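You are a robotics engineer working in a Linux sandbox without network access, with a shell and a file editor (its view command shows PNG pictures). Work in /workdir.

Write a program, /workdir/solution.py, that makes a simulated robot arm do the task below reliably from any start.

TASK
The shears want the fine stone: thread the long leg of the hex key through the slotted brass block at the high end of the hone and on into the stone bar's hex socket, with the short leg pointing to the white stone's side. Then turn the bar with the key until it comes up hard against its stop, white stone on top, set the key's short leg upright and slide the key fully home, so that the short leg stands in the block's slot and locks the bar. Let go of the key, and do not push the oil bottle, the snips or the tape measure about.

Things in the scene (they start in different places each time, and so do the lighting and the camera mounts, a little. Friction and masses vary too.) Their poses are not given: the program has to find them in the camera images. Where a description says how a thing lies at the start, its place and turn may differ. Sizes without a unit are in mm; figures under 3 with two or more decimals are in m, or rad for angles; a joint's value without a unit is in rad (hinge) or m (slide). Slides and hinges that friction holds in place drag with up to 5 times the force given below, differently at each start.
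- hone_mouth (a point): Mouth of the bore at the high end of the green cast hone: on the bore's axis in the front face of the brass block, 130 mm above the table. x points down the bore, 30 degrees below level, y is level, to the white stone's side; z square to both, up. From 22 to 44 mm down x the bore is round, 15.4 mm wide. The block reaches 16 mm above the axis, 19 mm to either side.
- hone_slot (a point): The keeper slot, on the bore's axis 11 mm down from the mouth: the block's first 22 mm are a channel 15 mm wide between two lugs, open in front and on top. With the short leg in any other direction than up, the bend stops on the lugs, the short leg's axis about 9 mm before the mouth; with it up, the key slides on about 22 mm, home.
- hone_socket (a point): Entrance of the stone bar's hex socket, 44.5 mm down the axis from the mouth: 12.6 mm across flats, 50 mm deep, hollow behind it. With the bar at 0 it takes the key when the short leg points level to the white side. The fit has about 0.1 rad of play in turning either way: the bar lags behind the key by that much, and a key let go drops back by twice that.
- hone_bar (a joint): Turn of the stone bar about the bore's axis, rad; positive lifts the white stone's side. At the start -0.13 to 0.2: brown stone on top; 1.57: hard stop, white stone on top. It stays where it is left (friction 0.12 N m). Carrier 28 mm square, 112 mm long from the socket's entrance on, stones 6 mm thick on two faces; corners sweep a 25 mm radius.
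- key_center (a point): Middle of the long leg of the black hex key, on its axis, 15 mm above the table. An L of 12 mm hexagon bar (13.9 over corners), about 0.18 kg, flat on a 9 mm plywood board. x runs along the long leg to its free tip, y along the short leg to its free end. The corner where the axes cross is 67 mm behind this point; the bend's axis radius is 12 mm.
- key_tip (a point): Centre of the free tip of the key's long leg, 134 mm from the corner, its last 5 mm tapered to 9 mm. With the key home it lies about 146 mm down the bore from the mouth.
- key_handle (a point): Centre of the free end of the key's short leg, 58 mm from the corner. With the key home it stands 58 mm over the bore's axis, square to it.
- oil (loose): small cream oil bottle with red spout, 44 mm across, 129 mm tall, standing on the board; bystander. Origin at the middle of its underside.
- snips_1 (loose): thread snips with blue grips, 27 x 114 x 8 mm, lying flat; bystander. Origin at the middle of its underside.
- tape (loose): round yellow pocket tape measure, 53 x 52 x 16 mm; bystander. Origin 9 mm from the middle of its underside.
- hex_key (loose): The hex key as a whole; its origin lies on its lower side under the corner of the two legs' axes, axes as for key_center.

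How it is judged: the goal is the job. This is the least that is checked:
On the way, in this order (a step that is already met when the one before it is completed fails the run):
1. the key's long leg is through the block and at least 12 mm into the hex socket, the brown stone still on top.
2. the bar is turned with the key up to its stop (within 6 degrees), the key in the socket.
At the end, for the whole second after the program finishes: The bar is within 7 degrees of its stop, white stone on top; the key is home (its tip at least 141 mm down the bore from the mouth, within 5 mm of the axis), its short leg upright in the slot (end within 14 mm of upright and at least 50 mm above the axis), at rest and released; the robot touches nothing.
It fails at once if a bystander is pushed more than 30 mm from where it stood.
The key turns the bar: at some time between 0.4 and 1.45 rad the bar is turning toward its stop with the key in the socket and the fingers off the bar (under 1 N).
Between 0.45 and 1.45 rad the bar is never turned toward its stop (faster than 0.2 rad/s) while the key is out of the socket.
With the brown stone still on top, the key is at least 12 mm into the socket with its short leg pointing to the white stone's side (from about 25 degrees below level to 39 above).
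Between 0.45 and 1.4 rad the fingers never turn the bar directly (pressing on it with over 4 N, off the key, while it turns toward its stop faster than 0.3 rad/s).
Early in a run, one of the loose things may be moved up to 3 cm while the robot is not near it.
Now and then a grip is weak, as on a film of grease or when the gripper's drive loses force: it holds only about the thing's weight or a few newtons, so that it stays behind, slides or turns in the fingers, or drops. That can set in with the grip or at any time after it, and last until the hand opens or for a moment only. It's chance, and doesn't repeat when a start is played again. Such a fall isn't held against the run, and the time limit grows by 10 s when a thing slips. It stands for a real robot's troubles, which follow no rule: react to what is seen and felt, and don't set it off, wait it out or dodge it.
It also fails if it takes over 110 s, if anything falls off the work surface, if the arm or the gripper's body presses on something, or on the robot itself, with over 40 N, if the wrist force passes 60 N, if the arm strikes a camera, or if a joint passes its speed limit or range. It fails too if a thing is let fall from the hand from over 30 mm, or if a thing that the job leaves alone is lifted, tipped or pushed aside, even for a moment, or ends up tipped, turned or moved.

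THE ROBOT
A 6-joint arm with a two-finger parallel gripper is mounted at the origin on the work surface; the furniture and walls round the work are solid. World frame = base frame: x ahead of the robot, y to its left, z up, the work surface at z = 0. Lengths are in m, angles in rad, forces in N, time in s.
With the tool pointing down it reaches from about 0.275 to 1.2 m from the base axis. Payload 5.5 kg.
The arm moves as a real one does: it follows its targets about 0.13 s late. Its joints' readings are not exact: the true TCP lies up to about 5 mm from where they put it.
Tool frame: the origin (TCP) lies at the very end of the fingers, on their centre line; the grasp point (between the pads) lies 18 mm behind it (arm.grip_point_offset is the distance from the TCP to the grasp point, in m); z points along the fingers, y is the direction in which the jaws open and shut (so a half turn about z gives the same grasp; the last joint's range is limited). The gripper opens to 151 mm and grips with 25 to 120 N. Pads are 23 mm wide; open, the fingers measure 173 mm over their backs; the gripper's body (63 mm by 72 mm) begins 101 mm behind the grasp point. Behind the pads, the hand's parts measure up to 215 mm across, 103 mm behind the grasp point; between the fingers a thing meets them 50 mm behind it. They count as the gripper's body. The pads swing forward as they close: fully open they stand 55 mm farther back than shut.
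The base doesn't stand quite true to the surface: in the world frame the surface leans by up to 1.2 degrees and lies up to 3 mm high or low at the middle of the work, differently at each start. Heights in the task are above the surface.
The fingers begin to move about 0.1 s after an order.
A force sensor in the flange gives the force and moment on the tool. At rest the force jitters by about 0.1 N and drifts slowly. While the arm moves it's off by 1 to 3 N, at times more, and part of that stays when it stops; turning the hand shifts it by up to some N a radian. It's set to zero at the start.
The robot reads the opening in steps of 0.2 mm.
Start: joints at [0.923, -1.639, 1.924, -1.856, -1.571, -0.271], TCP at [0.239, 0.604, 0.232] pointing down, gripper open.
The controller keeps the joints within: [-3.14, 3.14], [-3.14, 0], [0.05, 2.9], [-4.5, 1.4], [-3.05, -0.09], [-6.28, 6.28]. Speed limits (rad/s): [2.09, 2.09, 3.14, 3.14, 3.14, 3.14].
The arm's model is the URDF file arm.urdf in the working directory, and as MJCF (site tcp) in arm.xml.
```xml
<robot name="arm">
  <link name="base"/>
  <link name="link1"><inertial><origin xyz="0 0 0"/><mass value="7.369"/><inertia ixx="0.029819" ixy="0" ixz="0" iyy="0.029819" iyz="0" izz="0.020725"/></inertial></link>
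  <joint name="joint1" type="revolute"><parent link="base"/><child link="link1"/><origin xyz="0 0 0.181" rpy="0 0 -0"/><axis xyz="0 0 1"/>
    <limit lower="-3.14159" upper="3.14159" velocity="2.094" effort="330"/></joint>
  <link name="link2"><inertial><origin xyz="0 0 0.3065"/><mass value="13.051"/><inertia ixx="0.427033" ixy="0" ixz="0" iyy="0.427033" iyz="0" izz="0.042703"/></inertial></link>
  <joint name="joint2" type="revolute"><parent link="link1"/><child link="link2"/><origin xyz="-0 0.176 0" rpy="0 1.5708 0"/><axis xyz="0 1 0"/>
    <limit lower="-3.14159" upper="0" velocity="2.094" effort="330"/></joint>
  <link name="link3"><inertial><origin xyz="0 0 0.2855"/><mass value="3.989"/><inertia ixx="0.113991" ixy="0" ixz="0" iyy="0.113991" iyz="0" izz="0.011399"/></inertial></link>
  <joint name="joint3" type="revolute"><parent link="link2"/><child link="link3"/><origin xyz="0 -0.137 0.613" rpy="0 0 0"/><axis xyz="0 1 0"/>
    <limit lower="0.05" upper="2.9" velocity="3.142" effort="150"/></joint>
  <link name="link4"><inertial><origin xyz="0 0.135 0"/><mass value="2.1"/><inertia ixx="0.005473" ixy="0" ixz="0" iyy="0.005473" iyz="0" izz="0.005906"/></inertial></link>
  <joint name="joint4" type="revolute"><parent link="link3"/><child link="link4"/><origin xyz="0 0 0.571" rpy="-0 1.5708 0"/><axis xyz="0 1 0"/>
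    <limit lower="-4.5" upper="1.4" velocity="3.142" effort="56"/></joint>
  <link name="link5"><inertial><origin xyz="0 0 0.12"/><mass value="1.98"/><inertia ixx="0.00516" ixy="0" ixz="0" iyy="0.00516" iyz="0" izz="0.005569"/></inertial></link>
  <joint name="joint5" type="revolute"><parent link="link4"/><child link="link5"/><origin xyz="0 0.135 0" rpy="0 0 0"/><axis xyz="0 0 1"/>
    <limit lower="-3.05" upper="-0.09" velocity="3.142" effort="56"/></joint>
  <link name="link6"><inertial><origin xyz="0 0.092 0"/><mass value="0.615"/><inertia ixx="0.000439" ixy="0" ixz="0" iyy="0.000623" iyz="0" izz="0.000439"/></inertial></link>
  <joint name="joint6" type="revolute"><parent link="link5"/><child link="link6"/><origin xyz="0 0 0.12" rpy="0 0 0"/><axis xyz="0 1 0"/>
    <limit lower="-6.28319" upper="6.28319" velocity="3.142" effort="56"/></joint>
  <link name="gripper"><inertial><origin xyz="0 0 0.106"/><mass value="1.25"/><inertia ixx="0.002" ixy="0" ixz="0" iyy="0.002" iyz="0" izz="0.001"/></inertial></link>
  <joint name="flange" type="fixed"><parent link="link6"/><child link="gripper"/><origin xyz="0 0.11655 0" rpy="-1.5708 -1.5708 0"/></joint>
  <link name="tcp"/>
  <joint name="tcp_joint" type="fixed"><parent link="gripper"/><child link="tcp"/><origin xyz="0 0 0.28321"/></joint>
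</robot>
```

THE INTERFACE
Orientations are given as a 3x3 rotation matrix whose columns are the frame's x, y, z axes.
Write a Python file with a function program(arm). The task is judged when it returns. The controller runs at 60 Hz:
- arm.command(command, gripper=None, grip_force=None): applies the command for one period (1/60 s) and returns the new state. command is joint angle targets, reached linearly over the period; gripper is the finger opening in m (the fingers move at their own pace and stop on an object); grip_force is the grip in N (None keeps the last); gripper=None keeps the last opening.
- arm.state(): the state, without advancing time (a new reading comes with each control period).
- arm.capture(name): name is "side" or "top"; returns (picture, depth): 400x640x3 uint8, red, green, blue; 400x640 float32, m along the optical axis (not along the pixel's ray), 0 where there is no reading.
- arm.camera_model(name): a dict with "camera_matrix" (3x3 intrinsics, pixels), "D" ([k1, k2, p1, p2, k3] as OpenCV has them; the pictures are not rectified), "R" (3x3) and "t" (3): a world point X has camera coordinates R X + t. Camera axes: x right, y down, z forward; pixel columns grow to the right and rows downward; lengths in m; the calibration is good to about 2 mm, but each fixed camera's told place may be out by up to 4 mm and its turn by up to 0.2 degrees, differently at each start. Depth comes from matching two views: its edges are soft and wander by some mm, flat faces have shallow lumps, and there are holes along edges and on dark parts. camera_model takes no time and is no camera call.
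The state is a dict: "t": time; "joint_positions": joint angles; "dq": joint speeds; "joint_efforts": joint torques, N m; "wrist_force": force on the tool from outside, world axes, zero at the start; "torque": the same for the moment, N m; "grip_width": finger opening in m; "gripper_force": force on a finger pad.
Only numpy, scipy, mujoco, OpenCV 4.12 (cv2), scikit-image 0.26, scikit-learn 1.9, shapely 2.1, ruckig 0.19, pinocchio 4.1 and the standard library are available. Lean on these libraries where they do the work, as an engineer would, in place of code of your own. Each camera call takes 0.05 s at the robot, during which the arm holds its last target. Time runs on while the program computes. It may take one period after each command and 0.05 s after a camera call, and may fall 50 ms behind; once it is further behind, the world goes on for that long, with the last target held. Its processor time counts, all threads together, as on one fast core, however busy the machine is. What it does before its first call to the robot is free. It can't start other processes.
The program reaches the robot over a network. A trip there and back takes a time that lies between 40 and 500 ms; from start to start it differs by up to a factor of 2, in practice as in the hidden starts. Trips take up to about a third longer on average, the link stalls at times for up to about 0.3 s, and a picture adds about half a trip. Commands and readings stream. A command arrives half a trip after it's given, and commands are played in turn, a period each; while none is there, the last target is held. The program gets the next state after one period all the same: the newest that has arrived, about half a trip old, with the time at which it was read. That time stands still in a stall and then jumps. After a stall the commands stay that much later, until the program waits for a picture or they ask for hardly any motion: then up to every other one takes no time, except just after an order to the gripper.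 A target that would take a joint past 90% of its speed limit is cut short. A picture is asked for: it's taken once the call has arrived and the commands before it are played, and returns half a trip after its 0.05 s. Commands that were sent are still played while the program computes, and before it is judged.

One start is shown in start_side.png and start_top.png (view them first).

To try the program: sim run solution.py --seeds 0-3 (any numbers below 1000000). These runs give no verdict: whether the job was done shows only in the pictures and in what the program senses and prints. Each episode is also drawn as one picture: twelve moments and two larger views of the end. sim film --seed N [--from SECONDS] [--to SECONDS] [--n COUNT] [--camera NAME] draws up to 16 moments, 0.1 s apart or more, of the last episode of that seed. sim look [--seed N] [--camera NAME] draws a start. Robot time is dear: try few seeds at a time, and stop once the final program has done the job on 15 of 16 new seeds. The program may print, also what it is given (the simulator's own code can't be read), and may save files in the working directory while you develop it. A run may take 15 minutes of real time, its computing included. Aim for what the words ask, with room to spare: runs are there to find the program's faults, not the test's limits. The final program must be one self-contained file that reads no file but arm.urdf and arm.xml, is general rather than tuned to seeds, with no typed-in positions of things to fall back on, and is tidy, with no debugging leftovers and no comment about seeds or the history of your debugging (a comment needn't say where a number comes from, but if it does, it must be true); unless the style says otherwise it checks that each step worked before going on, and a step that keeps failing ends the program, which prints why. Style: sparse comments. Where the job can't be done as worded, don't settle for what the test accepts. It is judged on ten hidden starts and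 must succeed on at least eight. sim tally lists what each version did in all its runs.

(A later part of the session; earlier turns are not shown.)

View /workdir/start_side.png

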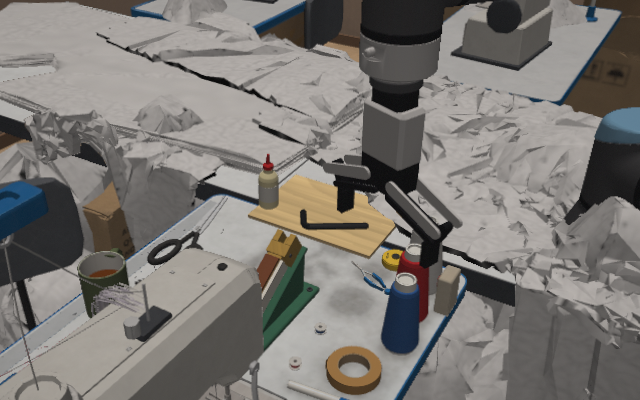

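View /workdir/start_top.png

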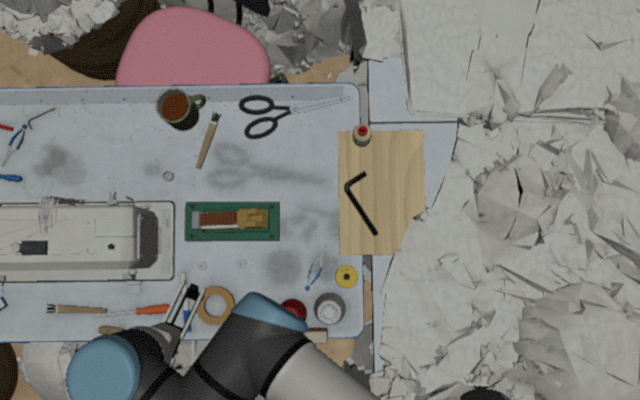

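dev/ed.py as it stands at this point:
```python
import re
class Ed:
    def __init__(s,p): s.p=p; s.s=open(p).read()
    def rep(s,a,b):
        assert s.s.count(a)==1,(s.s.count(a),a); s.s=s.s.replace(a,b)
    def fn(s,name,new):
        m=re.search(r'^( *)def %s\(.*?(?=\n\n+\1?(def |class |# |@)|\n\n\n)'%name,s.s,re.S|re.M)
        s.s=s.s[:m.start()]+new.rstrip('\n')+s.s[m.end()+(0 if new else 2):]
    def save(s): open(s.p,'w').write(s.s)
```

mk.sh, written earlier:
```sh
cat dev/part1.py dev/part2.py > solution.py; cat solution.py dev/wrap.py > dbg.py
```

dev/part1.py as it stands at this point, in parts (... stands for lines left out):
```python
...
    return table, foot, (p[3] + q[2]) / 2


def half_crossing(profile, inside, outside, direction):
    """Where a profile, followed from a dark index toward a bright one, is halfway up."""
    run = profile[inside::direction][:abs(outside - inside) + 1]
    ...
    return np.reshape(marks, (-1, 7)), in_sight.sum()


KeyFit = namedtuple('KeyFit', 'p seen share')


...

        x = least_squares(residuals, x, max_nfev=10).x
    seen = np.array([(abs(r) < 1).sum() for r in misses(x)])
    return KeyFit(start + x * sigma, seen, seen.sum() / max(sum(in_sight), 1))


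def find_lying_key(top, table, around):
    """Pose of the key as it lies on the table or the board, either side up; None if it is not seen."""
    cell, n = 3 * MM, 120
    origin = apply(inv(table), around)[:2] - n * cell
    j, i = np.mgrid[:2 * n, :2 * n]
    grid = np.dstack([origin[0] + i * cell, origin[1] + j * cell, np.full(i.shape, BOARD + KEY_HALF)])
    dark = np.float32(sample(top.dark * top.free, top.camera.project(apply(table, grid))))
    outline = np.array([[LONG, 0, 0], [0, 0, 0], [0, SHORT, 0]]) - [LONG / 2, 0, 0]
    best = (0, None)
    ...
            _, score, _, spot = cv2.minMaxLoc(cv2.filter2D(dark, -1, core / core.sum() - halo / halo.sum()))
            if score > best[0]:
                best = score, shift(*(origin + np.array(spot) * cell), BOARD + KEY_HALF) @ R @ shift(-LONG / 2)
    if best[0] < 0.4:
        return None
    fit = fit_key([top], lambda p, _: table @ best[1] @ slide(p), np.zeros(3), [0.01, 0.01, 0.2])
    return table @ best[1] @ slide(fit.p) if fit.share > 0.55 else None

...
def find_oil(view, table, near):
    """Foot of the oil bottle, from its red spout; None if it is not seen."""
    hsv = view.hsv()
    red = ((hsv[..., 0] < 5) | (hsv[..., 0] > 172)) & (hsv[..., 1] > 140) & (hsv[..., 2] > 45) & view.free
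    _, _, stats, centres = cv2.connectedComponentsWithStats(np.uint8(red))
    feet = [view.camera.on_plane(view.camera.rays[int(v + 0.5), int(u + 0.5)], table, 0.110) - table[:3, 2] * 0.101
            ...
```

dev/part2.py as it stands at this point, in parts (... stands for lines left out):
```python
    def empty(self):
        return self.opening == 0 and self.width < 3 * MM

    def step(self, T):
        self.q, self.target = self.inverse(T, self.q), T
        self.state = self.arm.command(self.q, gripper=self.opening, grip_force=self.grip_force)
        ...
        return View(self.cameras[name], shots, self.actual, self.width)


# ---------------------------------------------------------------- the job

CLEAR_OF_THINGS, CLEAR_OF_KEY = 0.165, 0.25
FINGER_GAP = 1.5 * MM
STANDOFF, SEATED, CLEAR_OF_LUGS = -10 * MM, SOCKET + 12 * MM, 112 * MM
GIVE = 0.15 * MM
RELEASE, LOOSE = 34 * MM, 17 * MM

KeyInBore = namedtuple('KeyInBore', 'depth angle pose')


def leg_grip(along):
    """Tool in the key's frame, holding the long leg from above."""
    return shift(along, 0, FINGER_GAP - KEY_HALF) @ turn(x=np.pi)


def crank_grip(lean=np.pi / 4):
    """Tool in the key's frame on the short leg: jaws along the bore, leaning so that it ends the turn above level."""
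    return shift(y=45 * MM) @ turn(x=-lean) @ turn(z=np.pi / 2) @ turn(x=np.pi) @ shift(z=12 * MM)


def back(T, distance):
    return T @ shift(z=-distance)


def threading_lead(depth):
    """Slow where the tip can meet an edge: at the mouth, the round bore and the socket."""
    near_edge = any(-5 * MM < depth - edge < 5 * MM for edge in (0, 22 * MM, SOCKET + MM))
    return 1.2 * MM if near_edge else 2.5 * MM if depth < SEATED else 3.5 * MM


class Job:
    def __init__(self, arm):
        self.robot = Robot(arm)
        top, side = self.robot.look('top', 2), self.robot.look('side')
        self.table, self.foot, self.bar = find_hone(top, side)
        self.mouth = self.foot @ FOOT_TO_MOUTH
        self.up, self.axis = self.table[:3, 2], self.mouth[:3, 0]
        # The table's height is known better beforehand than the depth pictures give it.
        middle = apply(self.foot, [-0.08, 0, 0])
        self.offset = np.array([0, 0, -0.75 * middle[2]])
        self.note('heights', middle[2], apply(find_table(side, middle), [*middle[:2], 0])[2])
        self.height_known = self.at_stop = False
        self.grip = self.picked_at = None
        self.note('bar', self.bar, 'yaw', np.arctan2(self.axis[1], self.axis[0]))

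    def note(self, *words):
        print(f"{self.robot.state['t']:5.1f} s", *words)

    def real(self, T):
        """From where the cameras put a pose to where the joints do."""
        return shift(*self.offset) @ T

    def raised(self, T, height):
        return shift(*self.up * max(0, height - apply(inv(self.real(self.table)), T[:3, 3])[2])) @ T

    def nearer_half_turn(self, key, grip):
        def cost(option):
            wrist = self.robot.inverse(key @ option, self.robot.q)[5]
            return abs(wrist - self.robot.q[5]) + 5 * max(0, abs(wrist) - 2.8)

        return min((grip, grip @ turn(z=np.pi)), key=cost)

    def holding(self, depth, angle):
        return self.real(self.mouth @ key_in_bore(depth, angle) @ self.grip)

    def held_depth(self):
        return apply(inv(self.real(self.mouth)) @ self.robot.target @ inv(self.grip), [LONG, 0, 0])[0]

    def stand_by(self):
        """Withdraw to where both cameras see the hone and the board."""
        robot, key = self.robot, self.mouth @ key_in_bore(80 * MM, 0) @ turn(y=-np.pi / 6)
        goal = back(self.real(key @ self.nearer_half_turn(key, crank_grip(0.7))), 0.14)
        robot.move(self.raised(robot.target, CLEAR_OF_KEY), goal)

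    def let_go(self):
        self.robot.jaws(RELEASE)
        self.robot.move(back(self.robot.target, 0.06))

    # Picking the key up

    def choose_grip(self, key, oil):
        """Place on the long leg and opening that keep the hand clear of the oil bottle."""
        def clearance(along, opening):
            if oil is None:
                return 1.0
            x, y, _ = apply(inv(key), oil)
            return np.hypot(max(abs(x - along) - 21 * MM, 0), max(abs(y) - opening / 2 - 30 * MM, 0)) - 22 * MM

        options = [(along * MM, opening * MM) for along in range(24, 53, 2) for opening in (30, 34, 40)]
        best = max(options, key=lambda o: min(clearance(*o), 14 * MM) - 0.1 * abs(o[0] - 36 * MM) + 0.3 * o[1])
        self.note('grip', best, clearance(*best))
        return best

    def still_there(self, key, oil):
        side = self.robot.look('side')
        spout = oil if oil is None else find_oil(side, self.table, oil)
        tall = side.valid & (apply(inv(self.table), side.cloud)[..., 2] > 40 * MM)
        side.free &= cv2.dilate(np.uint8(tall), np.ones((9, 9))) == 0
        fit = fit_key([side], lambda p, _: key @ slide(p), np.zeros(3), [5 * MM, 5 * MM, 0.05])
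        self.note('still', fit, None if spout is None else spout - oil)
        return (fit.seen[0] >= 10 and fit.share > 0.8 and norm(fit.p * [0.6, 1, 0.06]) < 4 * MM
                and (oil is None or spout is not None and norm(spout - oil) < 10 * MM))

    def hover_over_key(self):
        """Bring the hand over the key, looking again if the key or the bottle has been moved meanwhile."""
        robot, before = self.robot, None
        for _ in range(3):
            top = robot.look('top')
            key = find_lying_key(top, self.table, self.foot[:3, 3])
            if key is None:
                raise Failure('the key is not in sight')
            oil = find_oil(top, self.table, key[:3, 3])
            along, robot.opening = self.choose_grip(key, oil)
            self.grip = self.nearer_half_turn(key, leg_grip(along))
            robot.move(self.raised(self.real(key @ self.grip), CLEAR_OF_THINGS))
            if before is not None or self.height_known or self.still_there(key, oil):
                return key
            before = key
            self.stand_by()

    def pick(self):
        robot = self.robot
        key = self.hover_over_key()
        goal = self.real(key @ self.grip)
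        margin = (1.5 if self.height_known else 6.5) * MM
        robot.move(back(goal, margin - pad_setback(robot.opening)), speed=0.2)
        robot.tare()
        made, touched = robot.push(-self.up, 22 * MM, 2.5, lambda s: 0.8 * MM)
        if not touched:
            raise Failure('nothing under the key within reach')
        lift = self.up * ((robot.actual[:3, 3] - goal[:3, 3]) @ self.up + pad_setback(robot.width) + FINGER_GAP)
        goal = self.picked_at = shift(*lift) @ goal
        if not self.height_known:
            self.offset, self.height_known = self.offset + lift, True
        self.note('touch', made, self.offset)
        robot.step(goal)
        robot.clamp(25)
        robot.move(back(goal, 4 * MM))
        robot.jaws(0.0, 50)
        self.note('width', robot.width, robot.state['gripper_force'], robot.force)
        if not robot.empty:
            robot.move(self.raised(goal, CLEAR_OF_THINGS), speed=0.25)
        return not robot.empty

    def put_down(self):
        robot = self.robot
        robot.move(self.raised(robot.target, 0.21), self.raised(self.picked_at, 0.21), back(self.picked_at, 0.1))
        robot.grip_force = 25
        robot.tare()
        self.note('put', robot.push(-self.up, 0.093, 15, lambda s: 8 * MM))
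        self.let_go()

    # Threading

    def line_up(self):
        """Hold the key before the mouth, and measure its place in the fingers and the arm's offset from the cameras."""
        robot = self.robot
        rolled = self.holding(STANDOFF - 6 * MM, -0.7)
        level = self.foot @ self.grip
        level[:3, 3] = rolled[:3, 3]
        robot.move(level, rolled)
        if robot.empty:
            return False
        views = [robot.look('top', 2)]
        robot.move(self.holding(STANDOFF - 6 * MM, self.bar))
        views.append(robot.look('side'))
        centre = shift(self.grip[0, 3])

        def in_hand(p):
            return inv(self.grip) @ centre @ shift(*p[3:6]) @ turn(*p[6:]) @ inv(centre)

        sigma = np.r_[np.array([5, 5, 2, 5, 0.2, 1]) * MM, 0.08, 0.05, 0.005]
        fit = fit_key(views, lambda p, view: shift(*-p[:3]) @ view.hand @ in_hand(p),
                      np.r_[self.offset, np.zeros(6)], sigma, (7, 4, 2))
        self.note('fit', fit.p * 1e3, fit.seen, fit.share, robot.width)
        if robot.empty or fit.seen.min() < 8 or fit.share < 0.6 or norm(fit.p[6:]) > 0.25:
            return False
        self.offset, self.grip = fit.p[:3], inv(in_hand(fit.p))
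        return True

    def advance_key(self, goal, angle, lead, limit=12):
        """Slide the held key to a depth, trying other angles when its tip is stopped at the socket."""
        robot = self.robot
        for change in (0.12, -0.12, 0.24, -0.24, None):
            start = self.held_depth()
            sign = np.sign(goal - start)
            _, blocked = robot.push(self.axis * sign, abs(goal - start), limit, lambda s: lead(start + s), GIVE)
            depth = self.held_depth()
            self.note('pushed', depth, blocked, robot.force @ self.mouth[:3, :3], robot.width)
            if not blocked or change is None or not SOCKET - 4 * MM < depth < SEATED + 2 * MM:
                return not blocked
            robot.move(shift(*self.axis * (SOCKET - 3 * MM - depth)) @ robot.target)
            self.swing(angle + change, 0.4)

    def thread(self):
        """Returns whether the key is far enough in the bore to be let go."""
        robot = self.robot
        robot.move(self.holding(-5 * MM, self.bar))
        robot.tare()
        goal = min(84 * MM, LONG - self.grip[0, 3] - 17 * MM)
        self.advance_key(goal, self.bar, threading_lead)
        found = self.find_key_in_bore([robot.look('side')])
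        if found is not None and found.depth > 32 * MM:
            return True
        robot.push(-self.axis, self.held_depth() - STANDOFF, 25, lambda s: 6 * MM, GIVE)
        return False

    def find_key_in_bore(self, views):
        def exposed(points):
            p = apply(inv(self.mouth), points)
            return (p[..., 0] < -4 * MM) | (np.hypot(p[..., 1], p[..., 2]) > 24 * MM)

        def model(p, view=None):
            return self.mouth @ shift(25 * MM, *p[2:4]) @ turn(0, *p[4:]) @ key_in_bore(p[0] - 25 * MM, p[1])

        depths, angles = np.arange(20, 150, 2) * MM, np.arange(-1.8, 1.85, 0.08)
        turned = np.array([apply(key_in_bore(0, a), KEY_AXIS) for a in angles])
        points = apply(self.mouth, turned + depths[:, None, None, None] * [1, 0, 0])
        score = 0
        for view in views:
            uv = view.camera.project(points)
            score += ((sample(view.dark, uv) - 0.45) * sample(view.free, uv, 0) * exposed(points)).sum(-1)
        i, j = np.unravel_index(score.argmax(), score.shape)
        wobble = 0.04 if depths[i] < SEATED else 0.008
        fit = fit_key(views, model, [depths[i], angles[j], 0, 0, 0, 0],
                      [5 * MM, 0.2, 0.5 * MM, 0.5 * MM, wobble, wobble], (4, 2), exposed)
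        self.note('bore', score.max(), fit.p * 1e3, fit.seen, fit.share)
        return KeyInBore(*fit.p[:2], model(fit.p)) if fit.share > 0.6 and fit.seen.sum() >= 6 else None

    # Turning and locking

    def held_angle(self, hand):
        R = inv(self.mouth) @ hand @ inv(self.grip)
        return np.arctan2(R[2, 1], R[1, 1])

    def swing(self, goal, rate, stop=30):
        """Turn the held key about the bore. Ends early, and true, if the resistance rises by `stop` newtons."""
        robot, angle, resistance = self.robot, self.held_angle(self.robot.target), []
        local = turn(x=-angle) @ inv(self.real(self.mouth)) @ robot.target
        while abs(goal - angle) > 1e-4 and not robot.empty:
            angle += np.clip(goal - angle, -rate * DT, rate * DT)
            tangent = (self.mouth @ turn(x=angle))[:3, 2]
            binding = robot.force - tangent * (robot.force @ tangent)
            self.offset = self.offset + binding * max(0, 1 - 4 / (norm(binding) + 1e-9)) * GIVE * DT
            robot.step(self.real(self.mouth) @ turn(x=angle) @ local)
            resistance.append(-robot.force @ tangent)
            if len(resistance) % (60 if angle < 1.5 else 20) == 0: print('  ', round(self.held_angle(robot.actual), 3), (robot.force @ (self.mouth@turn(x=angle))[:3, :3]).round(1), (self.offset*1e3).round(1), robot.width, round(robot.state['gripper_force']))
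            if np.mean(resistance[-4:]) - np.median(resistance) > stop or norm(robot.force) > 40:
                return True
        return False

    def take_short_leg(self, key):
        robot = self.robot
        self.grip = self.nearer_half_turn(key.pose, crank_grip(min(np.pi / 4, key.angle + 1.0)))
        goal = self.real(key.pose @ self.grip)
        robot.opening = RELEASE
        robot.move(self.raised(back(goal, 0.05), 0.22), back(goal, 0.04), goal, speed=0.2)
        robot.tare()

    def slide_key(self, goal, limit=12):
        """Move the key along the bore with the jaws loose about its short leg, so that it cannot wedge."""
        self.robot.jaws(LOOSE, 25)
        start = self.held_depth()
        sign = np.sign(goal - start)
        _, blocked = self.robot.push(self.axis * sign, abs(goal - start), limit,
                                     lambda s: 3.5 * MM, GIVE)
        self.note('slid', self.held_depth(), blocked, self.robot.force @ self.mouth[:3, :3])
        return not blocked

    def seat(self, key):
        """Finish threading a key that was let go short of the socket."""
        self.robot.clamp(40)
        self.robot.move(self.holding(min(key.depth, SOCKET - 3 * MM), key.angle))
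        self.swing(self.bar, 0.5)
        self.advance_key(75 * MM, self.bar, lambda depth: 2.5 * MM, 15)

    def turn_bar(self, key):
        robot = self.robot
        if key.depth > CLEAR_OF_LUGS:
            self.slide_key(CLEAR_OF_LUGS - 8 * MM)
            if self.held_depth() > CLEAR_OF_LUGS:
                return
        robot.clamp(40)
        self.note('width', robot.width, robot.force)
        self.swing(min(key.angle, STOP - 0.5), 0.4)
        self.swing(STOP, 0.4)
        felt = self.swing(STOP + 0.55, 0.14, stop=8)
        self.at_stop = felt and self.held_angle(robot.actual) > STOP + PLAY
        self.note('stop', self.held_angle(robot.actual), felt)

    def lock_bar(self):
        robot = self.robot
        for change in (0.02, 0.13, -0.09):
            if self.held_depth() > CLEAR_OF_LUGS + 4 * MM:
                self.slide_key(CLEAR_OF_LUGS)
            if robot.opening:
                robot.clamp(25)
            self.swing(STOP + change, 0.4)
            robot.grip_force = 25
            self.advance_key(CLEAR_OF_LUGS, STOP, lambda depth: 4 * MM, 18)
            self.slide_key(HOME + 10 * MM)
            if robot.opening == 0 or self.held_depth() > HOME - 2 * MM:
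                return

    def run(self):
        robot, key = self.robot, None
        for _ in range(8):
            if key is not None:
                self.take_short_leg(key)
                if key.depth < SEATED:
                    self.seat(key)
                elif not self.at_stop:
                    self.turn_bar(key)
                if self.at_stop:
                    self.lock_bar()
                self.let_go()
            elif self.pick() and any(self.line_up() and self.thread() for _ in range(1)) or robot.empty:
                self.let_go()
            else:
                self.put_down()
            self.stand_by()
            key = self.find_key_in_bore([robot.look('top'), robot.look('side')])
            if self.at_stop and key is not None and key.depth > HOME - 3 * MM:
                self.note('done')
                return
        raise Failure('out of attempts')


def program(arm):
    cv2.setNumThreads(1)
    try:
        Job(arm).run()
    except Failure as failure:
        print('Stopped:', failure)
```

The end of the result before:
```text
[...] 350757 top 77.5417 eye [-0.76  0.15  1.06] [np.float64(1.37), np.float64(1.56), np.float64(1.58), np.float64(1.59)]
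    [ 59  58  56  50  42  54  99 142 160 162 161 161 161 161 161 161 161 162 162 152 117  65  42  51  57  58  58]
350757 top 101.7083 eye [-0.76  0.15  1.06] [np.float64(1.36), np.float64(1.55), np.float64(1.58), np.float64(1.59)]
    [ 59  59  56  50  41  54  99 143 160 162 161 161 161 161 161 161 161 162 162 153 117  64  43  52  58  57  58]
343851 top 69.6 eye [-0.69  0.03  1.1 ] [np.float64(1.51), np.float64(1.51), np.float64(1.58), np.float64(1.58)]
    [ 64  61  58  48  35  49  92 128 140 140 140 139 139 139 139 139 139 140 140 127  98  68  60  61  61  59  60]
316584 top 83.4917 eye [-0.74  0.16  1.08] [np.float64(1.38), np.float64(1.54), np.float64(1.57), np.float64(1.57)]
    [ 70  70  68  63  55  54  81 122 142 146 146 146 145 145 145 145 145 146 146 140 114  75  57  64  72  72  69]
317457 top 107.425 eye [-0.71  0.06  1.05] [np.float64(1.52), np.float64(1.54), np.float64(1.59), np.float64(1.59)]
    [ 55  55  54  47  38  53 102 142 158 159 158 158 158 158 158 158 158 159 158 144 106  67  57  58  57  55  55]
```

```bash
cd /workdir; python3 - <<'E'
import sys; sys.path.insert(0,'dev')
from ed import Ed
e=Ed('dev/part1.py')
e.rep("(hsv[..., 1] > 140)","(hsv[..., 1] > 100)")
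e.rep('''def half_crossing(''','''def bar_shortfall(top, mouth):
    """Angle by which the bar falls short of its stop, from how far the white stone lies off the middle."""
    x, y = np.meshgrid(np.arange(64, 140, 2) * MM, np.arange(-26, 26.1) * MM)
    points = apply(mouth, np.dstack([x, y, np.full(x.shape, 20 * MM)]))
    blue = sample(top.image[..., 2], top.camera.project(points)).mean(1)
    white = np.clip((blue - blue.min()) / np.ptp(blue) - 0.3, 0, 0.4)
    eye = apply(inv(mouth), top.camera.eye)
    return (white @ y[:, 0] / white.sum() - 3 * MM * eye[1] / eye[2]) / (17 * MM)


def half_crossing(''')
e.rep('''def find_lying_key(top, table, around):''','''def best_match(views, place, options, exposed=lambda points: True):
    """Index of the option (the key's axis as points) that lies best on dark pixels once put at place(view)."""
    score = 0
    for view in views:
        points = apply(place(view), options)
        uv = view.camera.project(points)
        score += ((sample(view.dark, uv) - 0.45) * sample(view.free, uv, 0) * exposed(points)).sum(-1)
    return np.unravel_index(score.argmax(), score.shape)


def find_lying_key(view, table, around):''')
e.rep("sample(top.dark * top.free, top.camera.project","sample(view.dark * view.free, view.camera.project")
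e.rep("fit = fit_key([top], lambda p, _: table @ best[1]","fit = fit_key([view], lambda p, _: table @ best[1]")
e.rep("KeyFit = namedtuple('KeyFit', 'p seen share')","KeyFit = namedtuple('KeyFit', 'p seen in_sight share')")
e.rep("return KeyFit(start + x * sigma, seen, seen.sum()","return KeyFit(start + x * sigma, seen, sum(in_sight), seen.sum()")
e.save()

e=Ed('dev/part2.py')
s=e.s; e.s=s[:s.index("# ---------------------------------------------------------------- the job")]
e.rep('''    def step(self, T):''','''    @property
    def weak(self):
        return self.opening == 0 and self.state['gripper_force'] < 0.7 * self.grip_force

    def step(self, T):''')
e.fn('wait','')
e.s+='''# ---------------------------------------------------------------- the job

CLEAR_OF_THINGS, CLEAR_OF_KEY = 0.165, 0.25
FINGER_GAP = 1.5 * MM
STANDOFF, LODGED, SEATED, CLEAR_OF_LUGS = -22 * MM, 32 * MM, SOCKET + 12 * MM, 112 * MM
GIVE = 0.15 * MM
RELEASE, LOOSE = 34 * MM, 17 * MM

KeyInBore = namedtuple('KeyInBore', 'depth angle pose')


def leg_grip(along):
    """Tool in the key's frame, holding the long leg from above."""
    return shift(along, 0, FINGER_GAP - KEY_HALF) @ turn(x=np.pi)


def crank_grip(lean):
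    """Tool in the key's frame on the short leg: jaws along the bore, leaning so that it ends the turn above level."""
    return shift(y=45 * MM) @ turn(x=-lean) @ turn(z=np.pi / 2) @ turn(x=np.pi) @ shift(z=12 * MM)


def back(T, distance):
    return T @ shift(z=-distance)


def threading_lead(depth):
    """Slow where the tip can meet an edge: at the mouth, the round bore and the socket."""
    near_edge = any(abs(depth - edge) < 4.5 * MM for edge in (0, 22 * MM, SOCKET + MM))
    return 1.2 * MM if near_edge else 2.5 * MM if depth < SEATED else 3.5 * MM


class Job:
    def __init__(self, arm):
        self.robot = Robot(arm)
        self.table, self.foot, self.bar = find_hone(self.robot.look('top', 2), self.robot.look('side'))
        self.mouth = self.foot @ FOOT_TO_MOUTH
        self.up, self.axis = self.table[:3, 2], self.mouth[:3, 0]
        # The table's height is known better beforehand than the depth picture gives it.
        self.offset = np.array([0, 0, -0.75 * apply(self.foot, [-0.08, 0, 0])[2]])
        self.height_known = self.offset_known = self.at_stop = False
        self.grip = self.planned_grip = self.picked_at = None
        self.note('bar', self.bar, 'yaw', np.arctan2(self.axis[1], self.axis[0]))

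    def note(self, *words):
        print(f"{self.robot.state['t']:5.1f} s", *words)

    def real(self, T):
        """From where the cameras put a pose to where the joints do."""
        return shift(*self.offset) @ T

    def raised(self, T, height):
        return shift(*self.up * max(0, height - apply(inv(self.real(self.table)), T[:3, 3])[2])) @ T

    def nearer_half_turn(self, key, grip):
        def cost(option):
            wrist = self.robot.inverse(key @ option, self.robot.q)[5]
            return abs(wrist - self.robot.q[5]) + 5 * max(0, abs(wrist) - 2.8)

        return min((grip, grip @ turn(z=np.pi)), key=cost)

    def holding(self, depth, angle):
        return self.real(self.mouth @ key_in_bore(depth, angle) @ self.grip)

    def held_depth(self):
        return apply(inv(self.real(self.mouth)) @ self.robot.target @ inv(self.grip), [LONG, 0, 0])[0]

    def held_angle(self, hand):
        R = inv(self.mouth) @ hand @ inv(self.grip)
        return np.arctan2(R[2, 1], R[1, 1])

    def stand_by(self):
        """Withdraw to where both cameras see the hone and the board."""
        robot, key = self.robot, self.mouth @ key_in_bore(80 * MM, 0) @ turn(y=-np.pi / 6)
        goal = back(self.real(key @ self.nearer_half_turn(key, crank_grip(0.7))), 0.14)
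        robot.move(self.raised(robot.target, CLEAR_OF_KEY), goal)

    def let_go(self):
        self.robot.jaws(RELEASE)
        self.robot.move(back(self.robot.target, 0.06))

    # Picking the key up

    def choose_grip(self, key, oil):
        """Place on the long leg and opening that keep the hand clear of the oil bottle."""
        def clearance(along, opening):
            if oil is None:
                return 1.0
            x, y, _ = apply(inv(key), oil)
            return np.hypot(max(abs(x - along) - 21 * MM, 0), max(abs(y) - opening / 2 - 30 * MM, 0)) - 22 * MM

        options = [(along * MM, opening * MM) for along in range(24, 57, 2) for opening in (30, 34, 40)]
        best = max(options, key=lambda o: min(clearance(*o), 14 * MM) - 0.1 * abs(o[0] - 42 * MM) + 0.3 * o[1])
        self.note('grip', best, clearance(*best))
        return best

    def has_moved(self, side, key, oil):
        """Whether the side view shows the key or the bottle out of place; None if it shows too little of the key."""
        spout = None if oil is None else find_oil(side, self.table, oil)
        if spout is not None and 12 * MM < norm(spout - oil) < 50 * MM:
            return True
        tall = side.valid & (apply(inv(self.table), side.cloud)[..., 2] > 40 * MM)
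        side.free &= cv2.dilate(np.uint8(tall), np.ones((9, 9))) == 0
        fit = fit_key([side], lambda p, _: key @ slide(p), np.zeros(3), [5 * MM, 5 * MM, 0.05])
        self.note('still', fit, None if spout is None else spout - oil)
        if fit.in_sight < 6:
            return None
        return bool(fit.share < 0.8 or norm(fit.p * [0.6, 1, 0.06]) > 4 * MM)

    def reach_for_key(self, top):
        """Bring the fingers just over the key, following it or the bottle if they are moved meanwhile.

        Returns the key's pose, and whether it was confirmed from close by."""
        robot, key, oil = self.robot, None, None
        for _ in range(4):
            if key is None:
                key = find_lying_key(top, self.table, self.foot[:3, 3])
                if key is None:
                    raise Failure('the key is not in sight')
                oil = find_oil(top, self.table, key[:3, 3])
            along, robot.opening = self.choose_grip(key, oil)
            self.grip = self.planned_grip = self.nearer_half_turn(key, leg_grip(along))
            goal = self.real(key @ self.grip)
            robot.move(self.raised(goal, CLEAR_OF_THINGS))
            if self.height_known:
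                return key, True
            side = robot.look('side')
            if not self.has_moved(side, key, oil):
                robot.move(back(goal, 35 * MM), speed=0.25)
                moved = self.has_moved(robot.look('side'), key, oil)
                if not moved:
                    return key, moved is not None
                robot.move(self.raised(goal, CLEAR_OF_THINGS))
                side = robot.look('side')
            before, key = key, find_lying_key(side, self.table, key[:3, 3], 0.65)
            oil = find_oil(side, self.table, before[:3, 3])
            if key is None or oil is None or norm(key[:3, 3] - before[:3, 3]) > 0.06:
                self.stand_by()
                key, top = None, robot.look('top')
        raise Failure('the key does not stay where it was seen')

    def pick(self, top):
        """Feel for the surface beside the key, close on its long leg and lift it. Returns whether it is held."""
        robot = self.robot
        key, confirmed = self.reach_for_key(top)
        goal, opening = self.real(key @ self.grip), robot.opening
        margin = (1.5 if self.height_known else 6.5 if confirmed else 17) * MM
        robot.move(back(goal, margin - pad_setback(opening)), speed=0.25)
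        robot.tare()
        made, touched = robot.push(-self.up, margin + 17 * MM, 2.5, lambda s: 0.8 * MM)
        lift = (robot.actual[:3, 3] - goal[:3, 3]) @ self.up + pad_setback(robot.width) + FINGER_GAP
        if not touched or lift > 8 * MM:
            return False
        goal = self.picked_at = shift(*self.up * lift) @ goal
        if not self.height_known:
            self.offset, self.height_known = self.offset + self.up * lift, True
        self.note('touch', made, lift, self.offset)
        for _ in range(3):
            robot.step(goal)
            robot.clamp(25)
            if not robot.weak:
                break
            robot.jaws(opening)
        else:
            return False
        robot.move(back(goal, 4 * MM))
        robot.jaws(0.0, 50)
        self.note('width', robot.width, robot.state['gripper_force'], robot.force)
        if robot.weak:
            return False
        robot.move(self.raised(goal, CLEAR_OF_THINGS), speed=0.25)
        return not robot.empty

    def put_down(self):
        """Lay the key back where it came from."""
        robot = self.robot
        slid = apply(inv(self.planned_grip) @ self.grip, [0, 0, 0])[0]
        goal = back(self.picked_at @ shift(slid), 0.1)
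        robot.move(self.raised(robot.target, 0.23), self.raised(goal, 0.23), goal)
        robot.grip_force = 25
        robot.tare()
        self.note('put', robot.push(-self.up, 0.094, 15, lambda s: 8 * MM))

    # Threading

    def line_up(self):
        """Hold the key before the mouth, and measure its place in the fingers and the arm's offset from the cameras."""
        robot = self.robot
        rolled = self.holding(STANDOFF, -0.7)
        if not self.held_depth() > -0.05 or abs(self.held_angle(robot.target)) > 0.7 or robot.target[2, 2] < -0.99:
            level = self.foot @ self.grip
            level[:3, 3] = rolled[:3, 3]
            robot.move(level, rolled)
        else:
            robot.move(rolled)
        if robot.empty:
            return False
        views = [robot.look('top', 2)]
        robot.move(self.holding(STANDOFF, self.bar))
        views.append(robot.look('side'))
        centre = shift(self.planned_grip[0, 3])

        def in_hand(x, y, z, roll, pitch, yaw):
            return (inv(self.planned_grip) @ centre @ shift(0, y, z) @ turn(0, pitch, yaw) @ turn(roll)
                    @ shift(x) @ inv(centre))

        def fitted(start):
            sigma = np.r_[[1.5, 1.5, 1.5] if self.offset_known else [5, 5, 2], 5, 0.2, 1.5] * MM
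            return fit_key(views, lambda p, view: shift(*-p[:3]) @ view.hand @ in_hand(*p[3:]),
                           np.r_[self.offset, start], np.r_[sigma, 0.1, 0.08, 0.005], (7, 4, 2))

        fit = fitted(np.zeros(6))
        if fit.share < 0.8:
            slips = [(x * MM, 0, 0, roll, pitch, 0) for x in range(-36, 37, 6)
                     for roll in np.arange(-0.6, 0.31, 0.15) for pitch in np.arange(-0.24, 0.65, 0.06)]
            options = np.array([apply(in_hand(*slip), KEY_AXIS) for slip in slips])
            i, = best_match(views, lambda view: shift(*-self.offset) @ view.hand, options)
            fit = max(fit, fitted(slips[i]), key=lambda f: f.seen.sum())
        self.note('fit', fit.p * 1e3, fit.seen, fit.share, robot.width, robot.state['gripper_force'])
        if robot.weak or fit.seen[0] < 4 or fit.seen[1] < 10 or fit.share < 0.6:
            return False
        self.offset, self.offset_known, self.grip = fit.p[:3], True, inv(in_hand(*fit.p[3:]))
        return -0.25 < fit.p[7] < 0.65 and abs(fit.p[6]) < 0.7 and self.deepest() > LODGED + 6 * MM

    def deepest(self):
        """How far the key goes in before the fingers reach the block."""
        return min(84 * MM, LONG - self.grip[0, 3] - 17 * MM)

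    def advance_key(self, goal, lead, limit=12):
        """Push the clamped key to a depth, trying other angles when its tip is stopped at the socket."""
        robot = self.robot
        for change in (0.12, -0.12, 0.24, -0.24, None):
            start = self.held_depth()
            _, blocked = robot.push(self.axis, goal - start, limit, lambda s: lead(start + s), GIVE)
            depth = self.held_depth()
            self.note('pushed', depth, blocked, robot.force @ self.mouth[:3, :3], robot.width, robot.state['gripper_force'])
            if not blocked or change is None or not SOCKET - 4 * MM < depth < SEATED + 2 * MM:
                return not blocked
            robot.move(shift(*self.axis * (SOCKET - 3 * MM - depth)) @ robot.target)
            self.swing(self.bar + change, 0.4)

    def thread(self):
        """Returns whether the key is far enough in the bore to be let go; if not, it is drawn out again."""
        robot = self.robot
        robot.move(self.holding(-4.5 * MM, self.bar))
        robot.tare()
        if self.advance_key(LODGED + 4 * MM, threading_lead) and not robot.empty:
            expected = self.held_depth(), self.held_angle(robot.target)
            key = self.find_key_in_bore([robot.look('side')], expected)
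            if key is not None and key.depth > LODGED:
                self.advance_key(self.deepest(), threading_lead)
                return True
        robot.push(-self.axis, self.held_depth() - STANDOFF, 25, lambda s: 7 * MM, GIVE)
        return False

    def bring_key_to_bore(self, top):
        robot = self.robot
        if not self.pick(top):
            self.note('the grip on the key did not hold')
            robot.jaws(robot.opening or RELEASE)
            robot.move(self.raised(robot.target, CLEAR_OF_THINGS))
            return
        for _ in range(2):
            if not self.line_up():
                break
            if self.thread():
                return self.let_go()
            self.note('the key did not go into the bore')
            if robot.weak:
                break
        if not robot.empty:
            self.put_down()
        robot.jaws(RELEASE)
        robot.move(self.raised(robot.target, CLEAR_OF_THINGS))

    def find_key_in_bore(self, views, expected=None):
        def exposed(points):
            p = apply(inv(self.mouth), points)
            return (p[..., 0] < -4 * MM) | (np.hypot(p[..., 1], p[..., 2]) > 24 * MM)

        def model(p, view=None):
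            return self.mouth @ shift(25 * MM, *p[2:4]) @ turn(0, *p[4:]) @ key_in_bore(p[0] - 25 * MM, p[1])

        if expected is None:
            depths, angles = np.arange(20, 150, 2) * MM, np.arange(-1.8, 2.4, 0.08)
            turned = np.array([apply(key_in_bore(0, a), KEY_AXIS) for a in angles])
            i, j = best_match(views, lambda _: self.mouth, turned + depths[:, None, None, None] * [1, 0, 0], exposed)
            expected = depths[i], angles[j]
        wobble = 0.04 if expected[0] < SEATED else 0.008
        fit = fit_key(views, model, [*expected, 0, 0, 0, 0],
                      [5 * MM, 0.2, 0.5 * MM, 0.5 * MM, wobble, wobble], (4, 2), exposed)
        self.note('bore', fit.p * 1e3, fit.seen, fit.share)
        return KeyInBore(*fit.p[:2], model(fit.p)) if fit.share > 0.6 and fit.seen.sum() >= 6 else None

    # Turning and locking

    def swing(self, goal, rate, stop=30):
        """Turn the held key about the bore. Ends early, and true, if the resistance rises by `stop` newtons."""
        robot, angle, resistance = self.robot, self.held_angle(self.robot.target), []
        local = turn(x=-angle) @ inv(self.real(self.mouth)) @ robot.target
        while abs(goal - angle) > 1e-4 and not robot.empty:
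            angle += np.clip(goal - angle, -rate * DT, rate * DT)
            tangent = (self.mouth @ turn(x=angle))[:3, 2]
            binding = robot.force - tangent * (robot.force @ tangent)
            self.offset = self.offset + binding * max(0, 1 - 7 / (norm(binding) + 1e-9)) * GIVE * DT
            robot.step(self.real(self.mouth) @ turn(x=angle) @ local)
            resistance.append(-robot.force @ tangent)
            if len(resistance) % (90 if angle < 1.5 else 24) == 0: print('  ', round(self.held_angle(robot.actual), 3), (robot.force @ (self.mouth@turn(x=angle))[:3, :3]).round(1), (self.offset*1e3).round(1), robot.width, round(robot.state['gripper_force']))
            if np.mean(resistance[-6:]) - np.median(resistance) > stop or norm(robot.force) > 40:
                return True
        return False

    def take_short_leg(self, key):
        robot = self.robot
        self.grip = self.nearer_half_turn(key.pose, crank_grip(min(np.pi / 4, key.angle + 1.0)))
        goal = self.real(key.pose @ self.grip)
        robot.opening = RELEASE
        robot.move(self.raised(back(goal, 0.05), 0.22), back(goal, 0.04), goal, speed=0.2)
        robot.tare()

    def slide_key(self, goal):
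        """Move the key along the bore with the jaws loose about its short leg, so that it cannot wedge."""
        robot = self.robot
        if robot.opening != LOOSE:
            robot.jaws(LOOSE, 25)
            robot.tare()
        way = goal - self.held_depth()
        _, blocked = robot.push(self.axis * np.sign(way), abs(way), 12, lambda s: 4 * MM, GIVE)
        self.note('slid', self.held_depth(), blocked, robot.force @ self.mouth[:3, :3])

    def seat(self, key):
        """Finish threading a key that was let go short of the socket."""
        self.robot.clamp(40)
        self.robot.move(self.holding(key.depth, key.angle))
        if key.depth < SOCKET + 3 * MM:
            self.swing(self.bar, 0.5)
        self.advance_key(75 * MM, lambda depth: 2.5 * MM, 15)

    def turn_bar(self, key):
        robot = self.robot
        if key.depth > CLEAR_OF_LUGS + 4 * MM:
            self.slide_key(CLEAR_OF_LUGS - 6 * MM)
            if self.held_depth() > CLEAR_OF_LUGS:
                return
        robot.clamp(40)
        self.note('width', robot.width, robot.force)
        self.swing(min(key.angle, STOP - 0.5), 0.4)
        self.swing(STOP, 0.45)
        # The hex starts to cam over in its socket if it is forced far past the stop.
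        felt = self.swing(STOP + 0.42, 0.13, stop=4)
        self.at_stop = felt and self.held_angle(robot.actual) > STOP + PLAY and not robot.weak
        self.note('stop', self.held_angle(robot.actual), felt)

    def lock_bar(self):
        robot = self.robot
        for change in (0.02, 0.13, -0.09):
            if robot.opening:
                robot.clamp(30)
            self.swing(STOP + change, 0.4)
            self.slide_key(HOME + 10 * MM)
            if self.held_depth() < CLEAR_OF_LUGS:
                robot.move(shift(*self.axis * -3 * MM) @ robot.target)
                robot.clamp(25)
                self.advance_key(CLEAR_OF_LUGS, lambda depth: 4 * MM, 20)
                self.slide_key(HOME + 10 * MM)
            if not CLEAR_OF_LUGS < self.held_depth() < HOME - 3 * MM:
                return
            self.slide_key(CLEAR_OF_LUGS)

    def run(self):
        robot, key = self.robot, None
        top = robot.look('top')
        for _ in range(8):
            if key is None:
                self.bring_key_to_bore(top)
            else:
                self.take_short_leg(key)
                if key.depth < SEATED:
                    self.seat(key)
                elif not self.at_stop:
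                    self.turn_bar(key)
                if self.at_stop:
                    self.lock_bar()
                self.let_go()
            self.stand_by()
            top = robot.look('top')
            key = self.find_key_in_bore([top, robot.look('side')])
            self.note('short', bar_shortfall(top, self.mouth))
            self.at_stop = bar_shortfall(top, self.mouth) < 0.07
            if self.at_stop and key is not None and key.depth > HOME - 3 * MM:
                self.note('done')
                return
        raise Failure('out of attempts')


def program(arm):
    cv2.setNumThreads(1)
    try:
        Job(arm).run()
    except Failure as failure:
        print('Stopped:', failure)
'''
e.rep('''        if not self.held_depth() > -0.05 or abs(self.held_angle(robot.target)) > 0.7 or robot.target[2, 2] < -0.99:
            level = self.foot @ self.grip
            level[:3, 3] = rolled[:3, 3]
            robot.move(level, rolled)
        else:
            robot.move(rolled)
''','''        level = self.foot @ self.planned_grip
        level[:3, 3] = rolled[:3, 3]
        robot.move(*[level] * from_board, rolled)
''')
e.rep("def line_up(self):","def line_up(self, from_board):")
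e.rep('''for _ in range(2):
            if not self.line_up():''','''for attempt in range(2):
            if not self.line_up(attempt == 0):''')
e.save()
e=Ed('dev/part1.py')
e.rep("def find_lying_key(view, table, around):","def find_lying_key(view, table, around, least=0.4):")
e.rep("if best[0] < 0.4:","if best[0] < least:")
e.save()
E
sh mk.sh; sim run dbg.py --seeds 4-7
```

```text
seed 4: ran (70.43 s, 1.74 s of it while the program computed)
  peaks (forces smoothed over 0.04 s; joint_speed as a share of its limit): {'wrist_N': 23.22, 'joint_speed': 0.68}
  printed:
    /workdir/dev/logs/344222.pkl
      0.7 s bar 0.13888077323713938 yaw 1.3224831411200446
      1.5 s grip (0.042, 0.04) 0.12739031750470667
      4.8 s still KeyFit(p=array([0.001, 0.   , 0.051]), seen=array([8]), in_sight=np.int64(42), share=np.float64(0.19047619047619047)) [ 0.001 -0.001 -0.   ]
      7.8 s grip (0.042, 0.04) 0.11883114022166896
     10.4 s still KeyFit(p=array([-0.   ,  0.002,  0.007]), seen=array([38]), in_sight=np.int64(42), share=np.float64(0.9047619047619048)) [ 0.001 -0.001 -0.   ]
     12.1 s still KeyFit(p=array([-0.   ,  0.002,  0.011]), seen=array([27]), in_sight=np.int64(31), share=np.float64(0.8709677419354839)) [ 0.001 -0.001 -0.   ]
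     15.2 s touch 0.003188895907339821 0.004783056758162617 [0.    0.    0.007]
     17.4 s width 0.007328 55.85657319184975 [-0.662 -0.172 -2.793]
     24.9 s fit [ 2.67   1.829  6.759 -1.543  0.004  0.176 -7.406 10.225 -1.716] [16 29] 0.9782608695652174 0.007328 55.89680296929146
     34.6 s pushed 0.03599999999999999 False [-0.054 -0.102 -0.136] 0.007328 55.89615673525259
     35.0 s bore [ 37.375 117.268  -0.001  -0.008  23.602 -17.295] [17] 0.85
     41.4 s pushed 0.0734094107924927 False [-0.762 -0.738 -1.094] 0.007328 55.83855536303659
     45.5 s bore [75.288 61.916  0.377 -0.496 -8.664 -1.747] [23 22] 0.9782608695652174
     45.5 s short 0.9279910163124347
     49.3 s width 0.010076 [-2.728 -0.598  2.601]
       0.53 [ 3.7 -3.1  0.3] [2.7 1.8 6.8] 0.010076 40
       1.201 [ 4.8 -3.   3.8] [2.7 1.8 6.8] 0.010076 40
       1.298 [ 5.1 -3.   4. ] [2.7 1.8 6.8] 0.010076 40
       1.55 [ 3.5 -0.5  4.4] [2.7 1.8 6.8] 0.010076 40
       1.614 [ 4.4 -1.1  4.6] [2.7 1.8 6.8] 0.010076 40
       1.667 [ 4.4 -1.1  3.8] [2.7 1.8 6.8] 0.010076 40
       1.718 [ 4.6 -1.2  4.2] [2.7 1.8 6.8] 0.010076 40
       1.77 [ 4.7 -0.2  3.4] [2.7 1.8 6.8] 0.010076 40
       1.822 [ 4.4 -0.2  4.4] [2.7 1.8 6.8] 0.010076 40
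       1.874 [4.1 0.  2.2] [2.7 1.8 6.8] 0.010076 40
     55.9 s stop 1.925370871030484 True
       1.975 [ 2.8  2.4 -0.7] [2.7 1.8 6.8] 0.009847 41
       1.852 [3.8 0.  4.6] [2.7 1.8 6.8] 0.009847 41
     64.5 s slid 0.14758358216706347 True [-12.774  -0.161   2.585]
     68.6 s bore [ 145.567 1567.686    0.08     0.05     0.009   -0.276] [9 9] 1.0
     68.6 s short 0.004822666647796335
     68.6 s done
seed 5: ran (59.48 s, 1.1 s of it while the program computed)
  peaks (forces smoothed over 0.04 s; joint_speed as a share of its limit): {'wrist_N': 22.17, 'joint_speed': 0.58}
  printed:
    /workdir/dev/logs/342962.pkl
      0.7 s bar 0.03724677485785904 yaw 1.4847970829631425
      1.4 s grip (0.024, 0.04) 0.010532771556436206
      4.7 s still KeyFit(p=array([ 0.001, -0.001,  0.001]), seen=array([13]), in_sight=np.int64(13), share=np.float64(1.0)) [ 0.001 -0.003 -0.   ]
      6.3 s still KeyFit(p=array([ 0.001, -0.001, -0.001]), seen=array([12]), in_sight=np.int64(12), share=np.float64(1.0)) None
     10.7 s touch 0.007480000820255569 0.0005140685351615513 [ 0.    -0.     0.004]
     12.9 s width 0.007557 55.12280737241667 [ 0.314  0.31  -1.931]
     18.2 s fit [-0.626  4.201  5.8    1.933  0.004 -1.58  72.189 66.23  -1.985] [19 32] 1.0 0.007328 52.08963951052283
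     26.3 s pushed 0.03599999999999996 False [0.045 0.043 0.088] 0.007328 52.08779641601723
     26.5 s bore [ 36.078 101.374  -0.064   0.04   -2.621  -1.532] [18] 0.8181818181818182
     32.6 s pushed 0.08400000000000009 False [-0.582  0.306 -0.265] 0.007328 52.06033377078711
     36.6 s bore [85.551  8.269  0.635 -0.341 -5.136 -5.052] [20 19] 0.975
     36.6 s short 1.0291527059888266
     40.4 s width 0.010076 [-1.734  0.348  1.118]
       0.559 [  3.1 -10.8   0.2] [-0.4  4.2  5.7] 0.009847 40
       1.23 [  0.5 -10.9   7.1] [0.1 3.8 4.8] 0.009847 40
       1.584 [ -0.6 -10.2   9.4] [0.1 3.6 4.4] 0.009847 40
       1.637 [ -0.2 -10.   10.2] [0.1 3.5 4.2] 0.009847 40
       1.69 [-0.2 -9.4 10.2] [0.  3.4 4.1] 0.009847 41
       1.741 [-0.4 -9.  11. ] [0.  3.4 4. ] 0.009847 41
       1.794 [-0.4 -7.5 11.5] [-0.   3.3  3.9] 0.009847 41
       1.846 [-0.7 -7.6 11.7] [-0.   3.3  3.9] 0.009847 41
       1.897 [-0.2 -8.4  8.1] [-0.   3.3  3.8] 0.009847 40
     46.9 s stop 1.9361790280211504 True
       1.92 [-0.8 -5.7 14.1] [-0.1  3.2  3.7] 0.009847 42
       1.763 [ 0.4 -7.  13.6] [-0.1  3.2  3.7] 0.009847 42
     53.5 s slid 0.14854418308552672 True [-13.529   0.215   2.692]
     57.8 s bore [ 146.213 1567.432    0.051    0.118   -0.979   -0.161] [9 9] 1.0
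     57.8 s short -0.004419664923628617
     57.8 s done
seed 6: ran (66.24 s, 1.77 s of it while the program computed)
  peaks (forces smoothed over 0.04 s; joint_speed as a share of its limit): {'wrist_N': 23.89, 'joint_speed': 0.66}
  printed:
    /workdir/dev/logs/316584.pkl
      0.5 s bar 0.07878753934010571 yaw 1.5052297636910084
      1.3 s grip (0.042, 0.04) 0.07265874377538786
      4.1 s still KeyFit(p=array([-0.   , -0.001, -0.008]), seen=array([36]), in_sight=np.int64(37), share=np.float64(0.972972972972973)) [ 0.002 -0.002 -0.   ]
      5.7 s still KeyFit(p=array([0.   , 0.013, 0.005]), seen=array([15]), in_sight=np.int64(27), share=np.float64(0.5555555555555556)) [ 0.002 -0.002 -0.   ]
      9.9 s grip (0.042, 0.04) 0.05305900795507449
     12.4 s still KeyFit(p=array([ 0.   , -0.   , -0.013]), seen=array([27]), in_sight=np.int64(27), share=np.float64(1.0)) [ 0.002 -0.002 -0.   ]
     13.9 s still KeyFit(p=array([ 0.   , -0.001, -0.007]), seen=array([29]), in_sight=np.int64(29), share=np.float64(1.0)) [ 0.002 -0.002 -0.   ]
     17.2 s touch 0.0048234135258520775 0.003182994868974571 [ 0.    -0.     0.005]
     19.5 s width 0.007328 55.81080182302685 [ 0.033  0.492 -2.62 ]
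     26.1 s fit [  0.676   3.755   5.352  -3.758   0.003  -0.974 -16.604  -1.119  -0.296] [15 29] 1.0 0.007328 55.84359639615286
     34.1 s pushed 0.03600000000000002 False [0.171 0.097 0.105] 0.007328 55.83883197068644
     34.4 s bore [35.712 49.795 -0.066  0.044 -0.994  7.635] [19] 0.95
     39.4 s pushed 0.07124562344740325 False [-0.609  1.553  0.186] 0.007328 55.89464988925101
     43.4 s bore [ 73.621 -18.953   0.365  -0.64  -10.963  -2.108] [23 22] 0.9782608695652174
     43.4 s short 0.9928025474519376
     46.9 s width 0.010305 [-1.782  2.107  0.73 ]
       0.448 [ 2.4 -3.2 -1. ] [0.7 3.8 5.4] 0.010305 40
       1.116 [  2.9 -11.   -1.4] [0.7 3.7 5.1] 0.010305 40
       1.539 [  0.5 -12.5  -0.5] [0.8 3.5 4.5] 0.010305 40
       1.612 [  0.9 -12.7  -1.6] [0.7 3.3 4.2] 0.010305 40
       1.665 [ -0.3 -11.8  -1.2] [0.7 3.2 3.9] 0.010305 40
       1.715 [ -0.8 -11.   -2.1] [0.6 3.  3.7] 0.010305 40
       1.77 [ -0.8 -10.7  -2.9] [0.5 2.9 3.5] 0.010305 40
       1.821 [ -0.9 -10.   -5.1] [0.5 2.8 3.4] 0.010305 40
     53.1 s stop 1.8496349539143608 True
       1.9 [ -1.4  -7.5 -10.2] [0.4 2.7 3.2] 0.010305 40
       1.778 [-1.7 -7.5 -4.7] [0.4 2.7 3.2] 0.010305 41
     60.6 s slid 0.148130339775266 True [-14.306  -0.161   3.302]
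     64.6 s bore [ 145.698 1569.779    0.137    0.342    1.45    -0.468] [9 9] 1.0
     64.6 s short 0.02117757965302674
     64.6 s done
seed 7: stopped at 120.01 s: out of time (120.01 s, 1.87 s of it while the program computed)
  peaks (forces smoothed over 0.04 s; joint_speed as a share of its limit): {'wrist_N': 25.33, 'joint_speed': 0.68}
  printed:
    /workdir/dev/logs/317457.pkl
      0.7 s bar 0.1372578617800505 yaw 1.4049264965491521
      1.6 s grip (0.042, 0.04) 0.09036356175949653
      4.6 s still KeyFit(p=array([ 0.001,  0.   , -0.006]), seen=array([35]), in_sight=np.int64(35), share=np.float64(1.0)) [-0.002 -0.    -0.   ]
      6.3 s still KeyFit(p=array([-0.   , -0.006, -0.017]), seen=array([18]), in_sight=np.int64(33), share=np.float64(0.5454545454545454)) [-0.002 -0.    -0.   ]
      7.9 s grip (0.042, 0.04) 0.10390281260987622
      9.3 s still KeyFit(p=array([ 0., -0.,  0.]), seen=array([42]), in_sight=np.int64(42), share=np.float64(1.0)) [0. 0. 0.]
     11.1 s still KeyFit(p=array([ 0.,  0., -0.]), seen=array([31]), in_sight=np.int64(31), share=np.float64(1.0)) [0.002 0.001 0.   ]
     16.1 s touch 0.007577795606476469 0.000402945296684166 [-0.    -0.    -0.004]
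     18.3 s width 0.007328 53.78502980458592 [-0.248  0.346 -1.601]
     25.4 s fit [  2.548   4.152  -4.653  -5.884   0.001  -2.565 -62.374  26.076   0.294] [16 26] 0.9767441860465116 0.007328 53.768634076552644
     35.0 s pushed 0.03599999999999995 False [-0.336  0.402 -0.189] 0.007328 53.763293379091834
     35.4 s bore [ 36.288 145.214  -0.017   0.01    0.846   2.735] [9] 0.5294117647058824
     38.6 s the key did not go into the bore
     42.3 s fit [  2.69    4.278  -5.328  -5.168  -0.01   -2.784 -77.37   23.667   1.159] [18 26] 1.0 0.007328 53.76922328708986
     52.0 s pushed 0.036000000000000004 False [-0.849  0.214  1.2  ] 0.007328 53.82629870400308
     52.3 s bore [ 36.173 152.062  -0.     -0.001   0.799   0.922] [8] 0.5
     55.8 s the key did not go into the bore
     64.7 s put (0.094, False)
     69.0 s bore [  130.674 -1747.048     0.028     0.044    -0.938     0.022] [1 3] 0.2222222222222222
     69.0 s short 0.9119219367445417
     69.0 s grip (0.042, 0.04) 0.1093198207126769
     73.8 s touch 0.0013622470489654645 0.0016017003257547202 [ 0.003  0.004 -0.005]
     80.2 s width 0.007328 55.76901916771021 [ 0.433  0.306 -2.017]
     87.3 s fit [  2.971   3.724  -6.152   0.529  -0.006  -1.923 -42.845   5.534  -0.48 ] [16 27] 1.0 0.007328 55.799198488603
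     97.0 s pushed 0.03600000000000002 False [-0.264  1.495  1.357] 0.007328 55.955312797088936
     97.4 s bore [ 36.342 173.582   0.004  -0.005   1.003   0.946] [10] 0.5555555555555556
    100.6 s the key did not go into the bore
    104.3 s fit [  2.953   3.708  -6.088   0.497  -0.009  -1.902 -34.782   4.611   0.019] [17 28] 1.0 0.007328 55.799572672040085
    113.8 s pushed 0.035999999999999976 False [-0.822  1.368  1.653] 0.007328 55.94841784821256
    114.2 s bore [ 36.187 156.584  -0.     -0.001   0.657   0.637] [10] 0.5555555555555556
    117.4 s the key did not go into the bore
seed 4 drawn, picture: /workdir/pics/film_31_4.png
seed 5 drawn, picture: /workdir/pics/film_31_5.png
seed 6 drawn, picture: /workdir/pics/film_31_6.png
seed 7 drawn, picture: /workdir/pics/film_31_7.png
4 run
```

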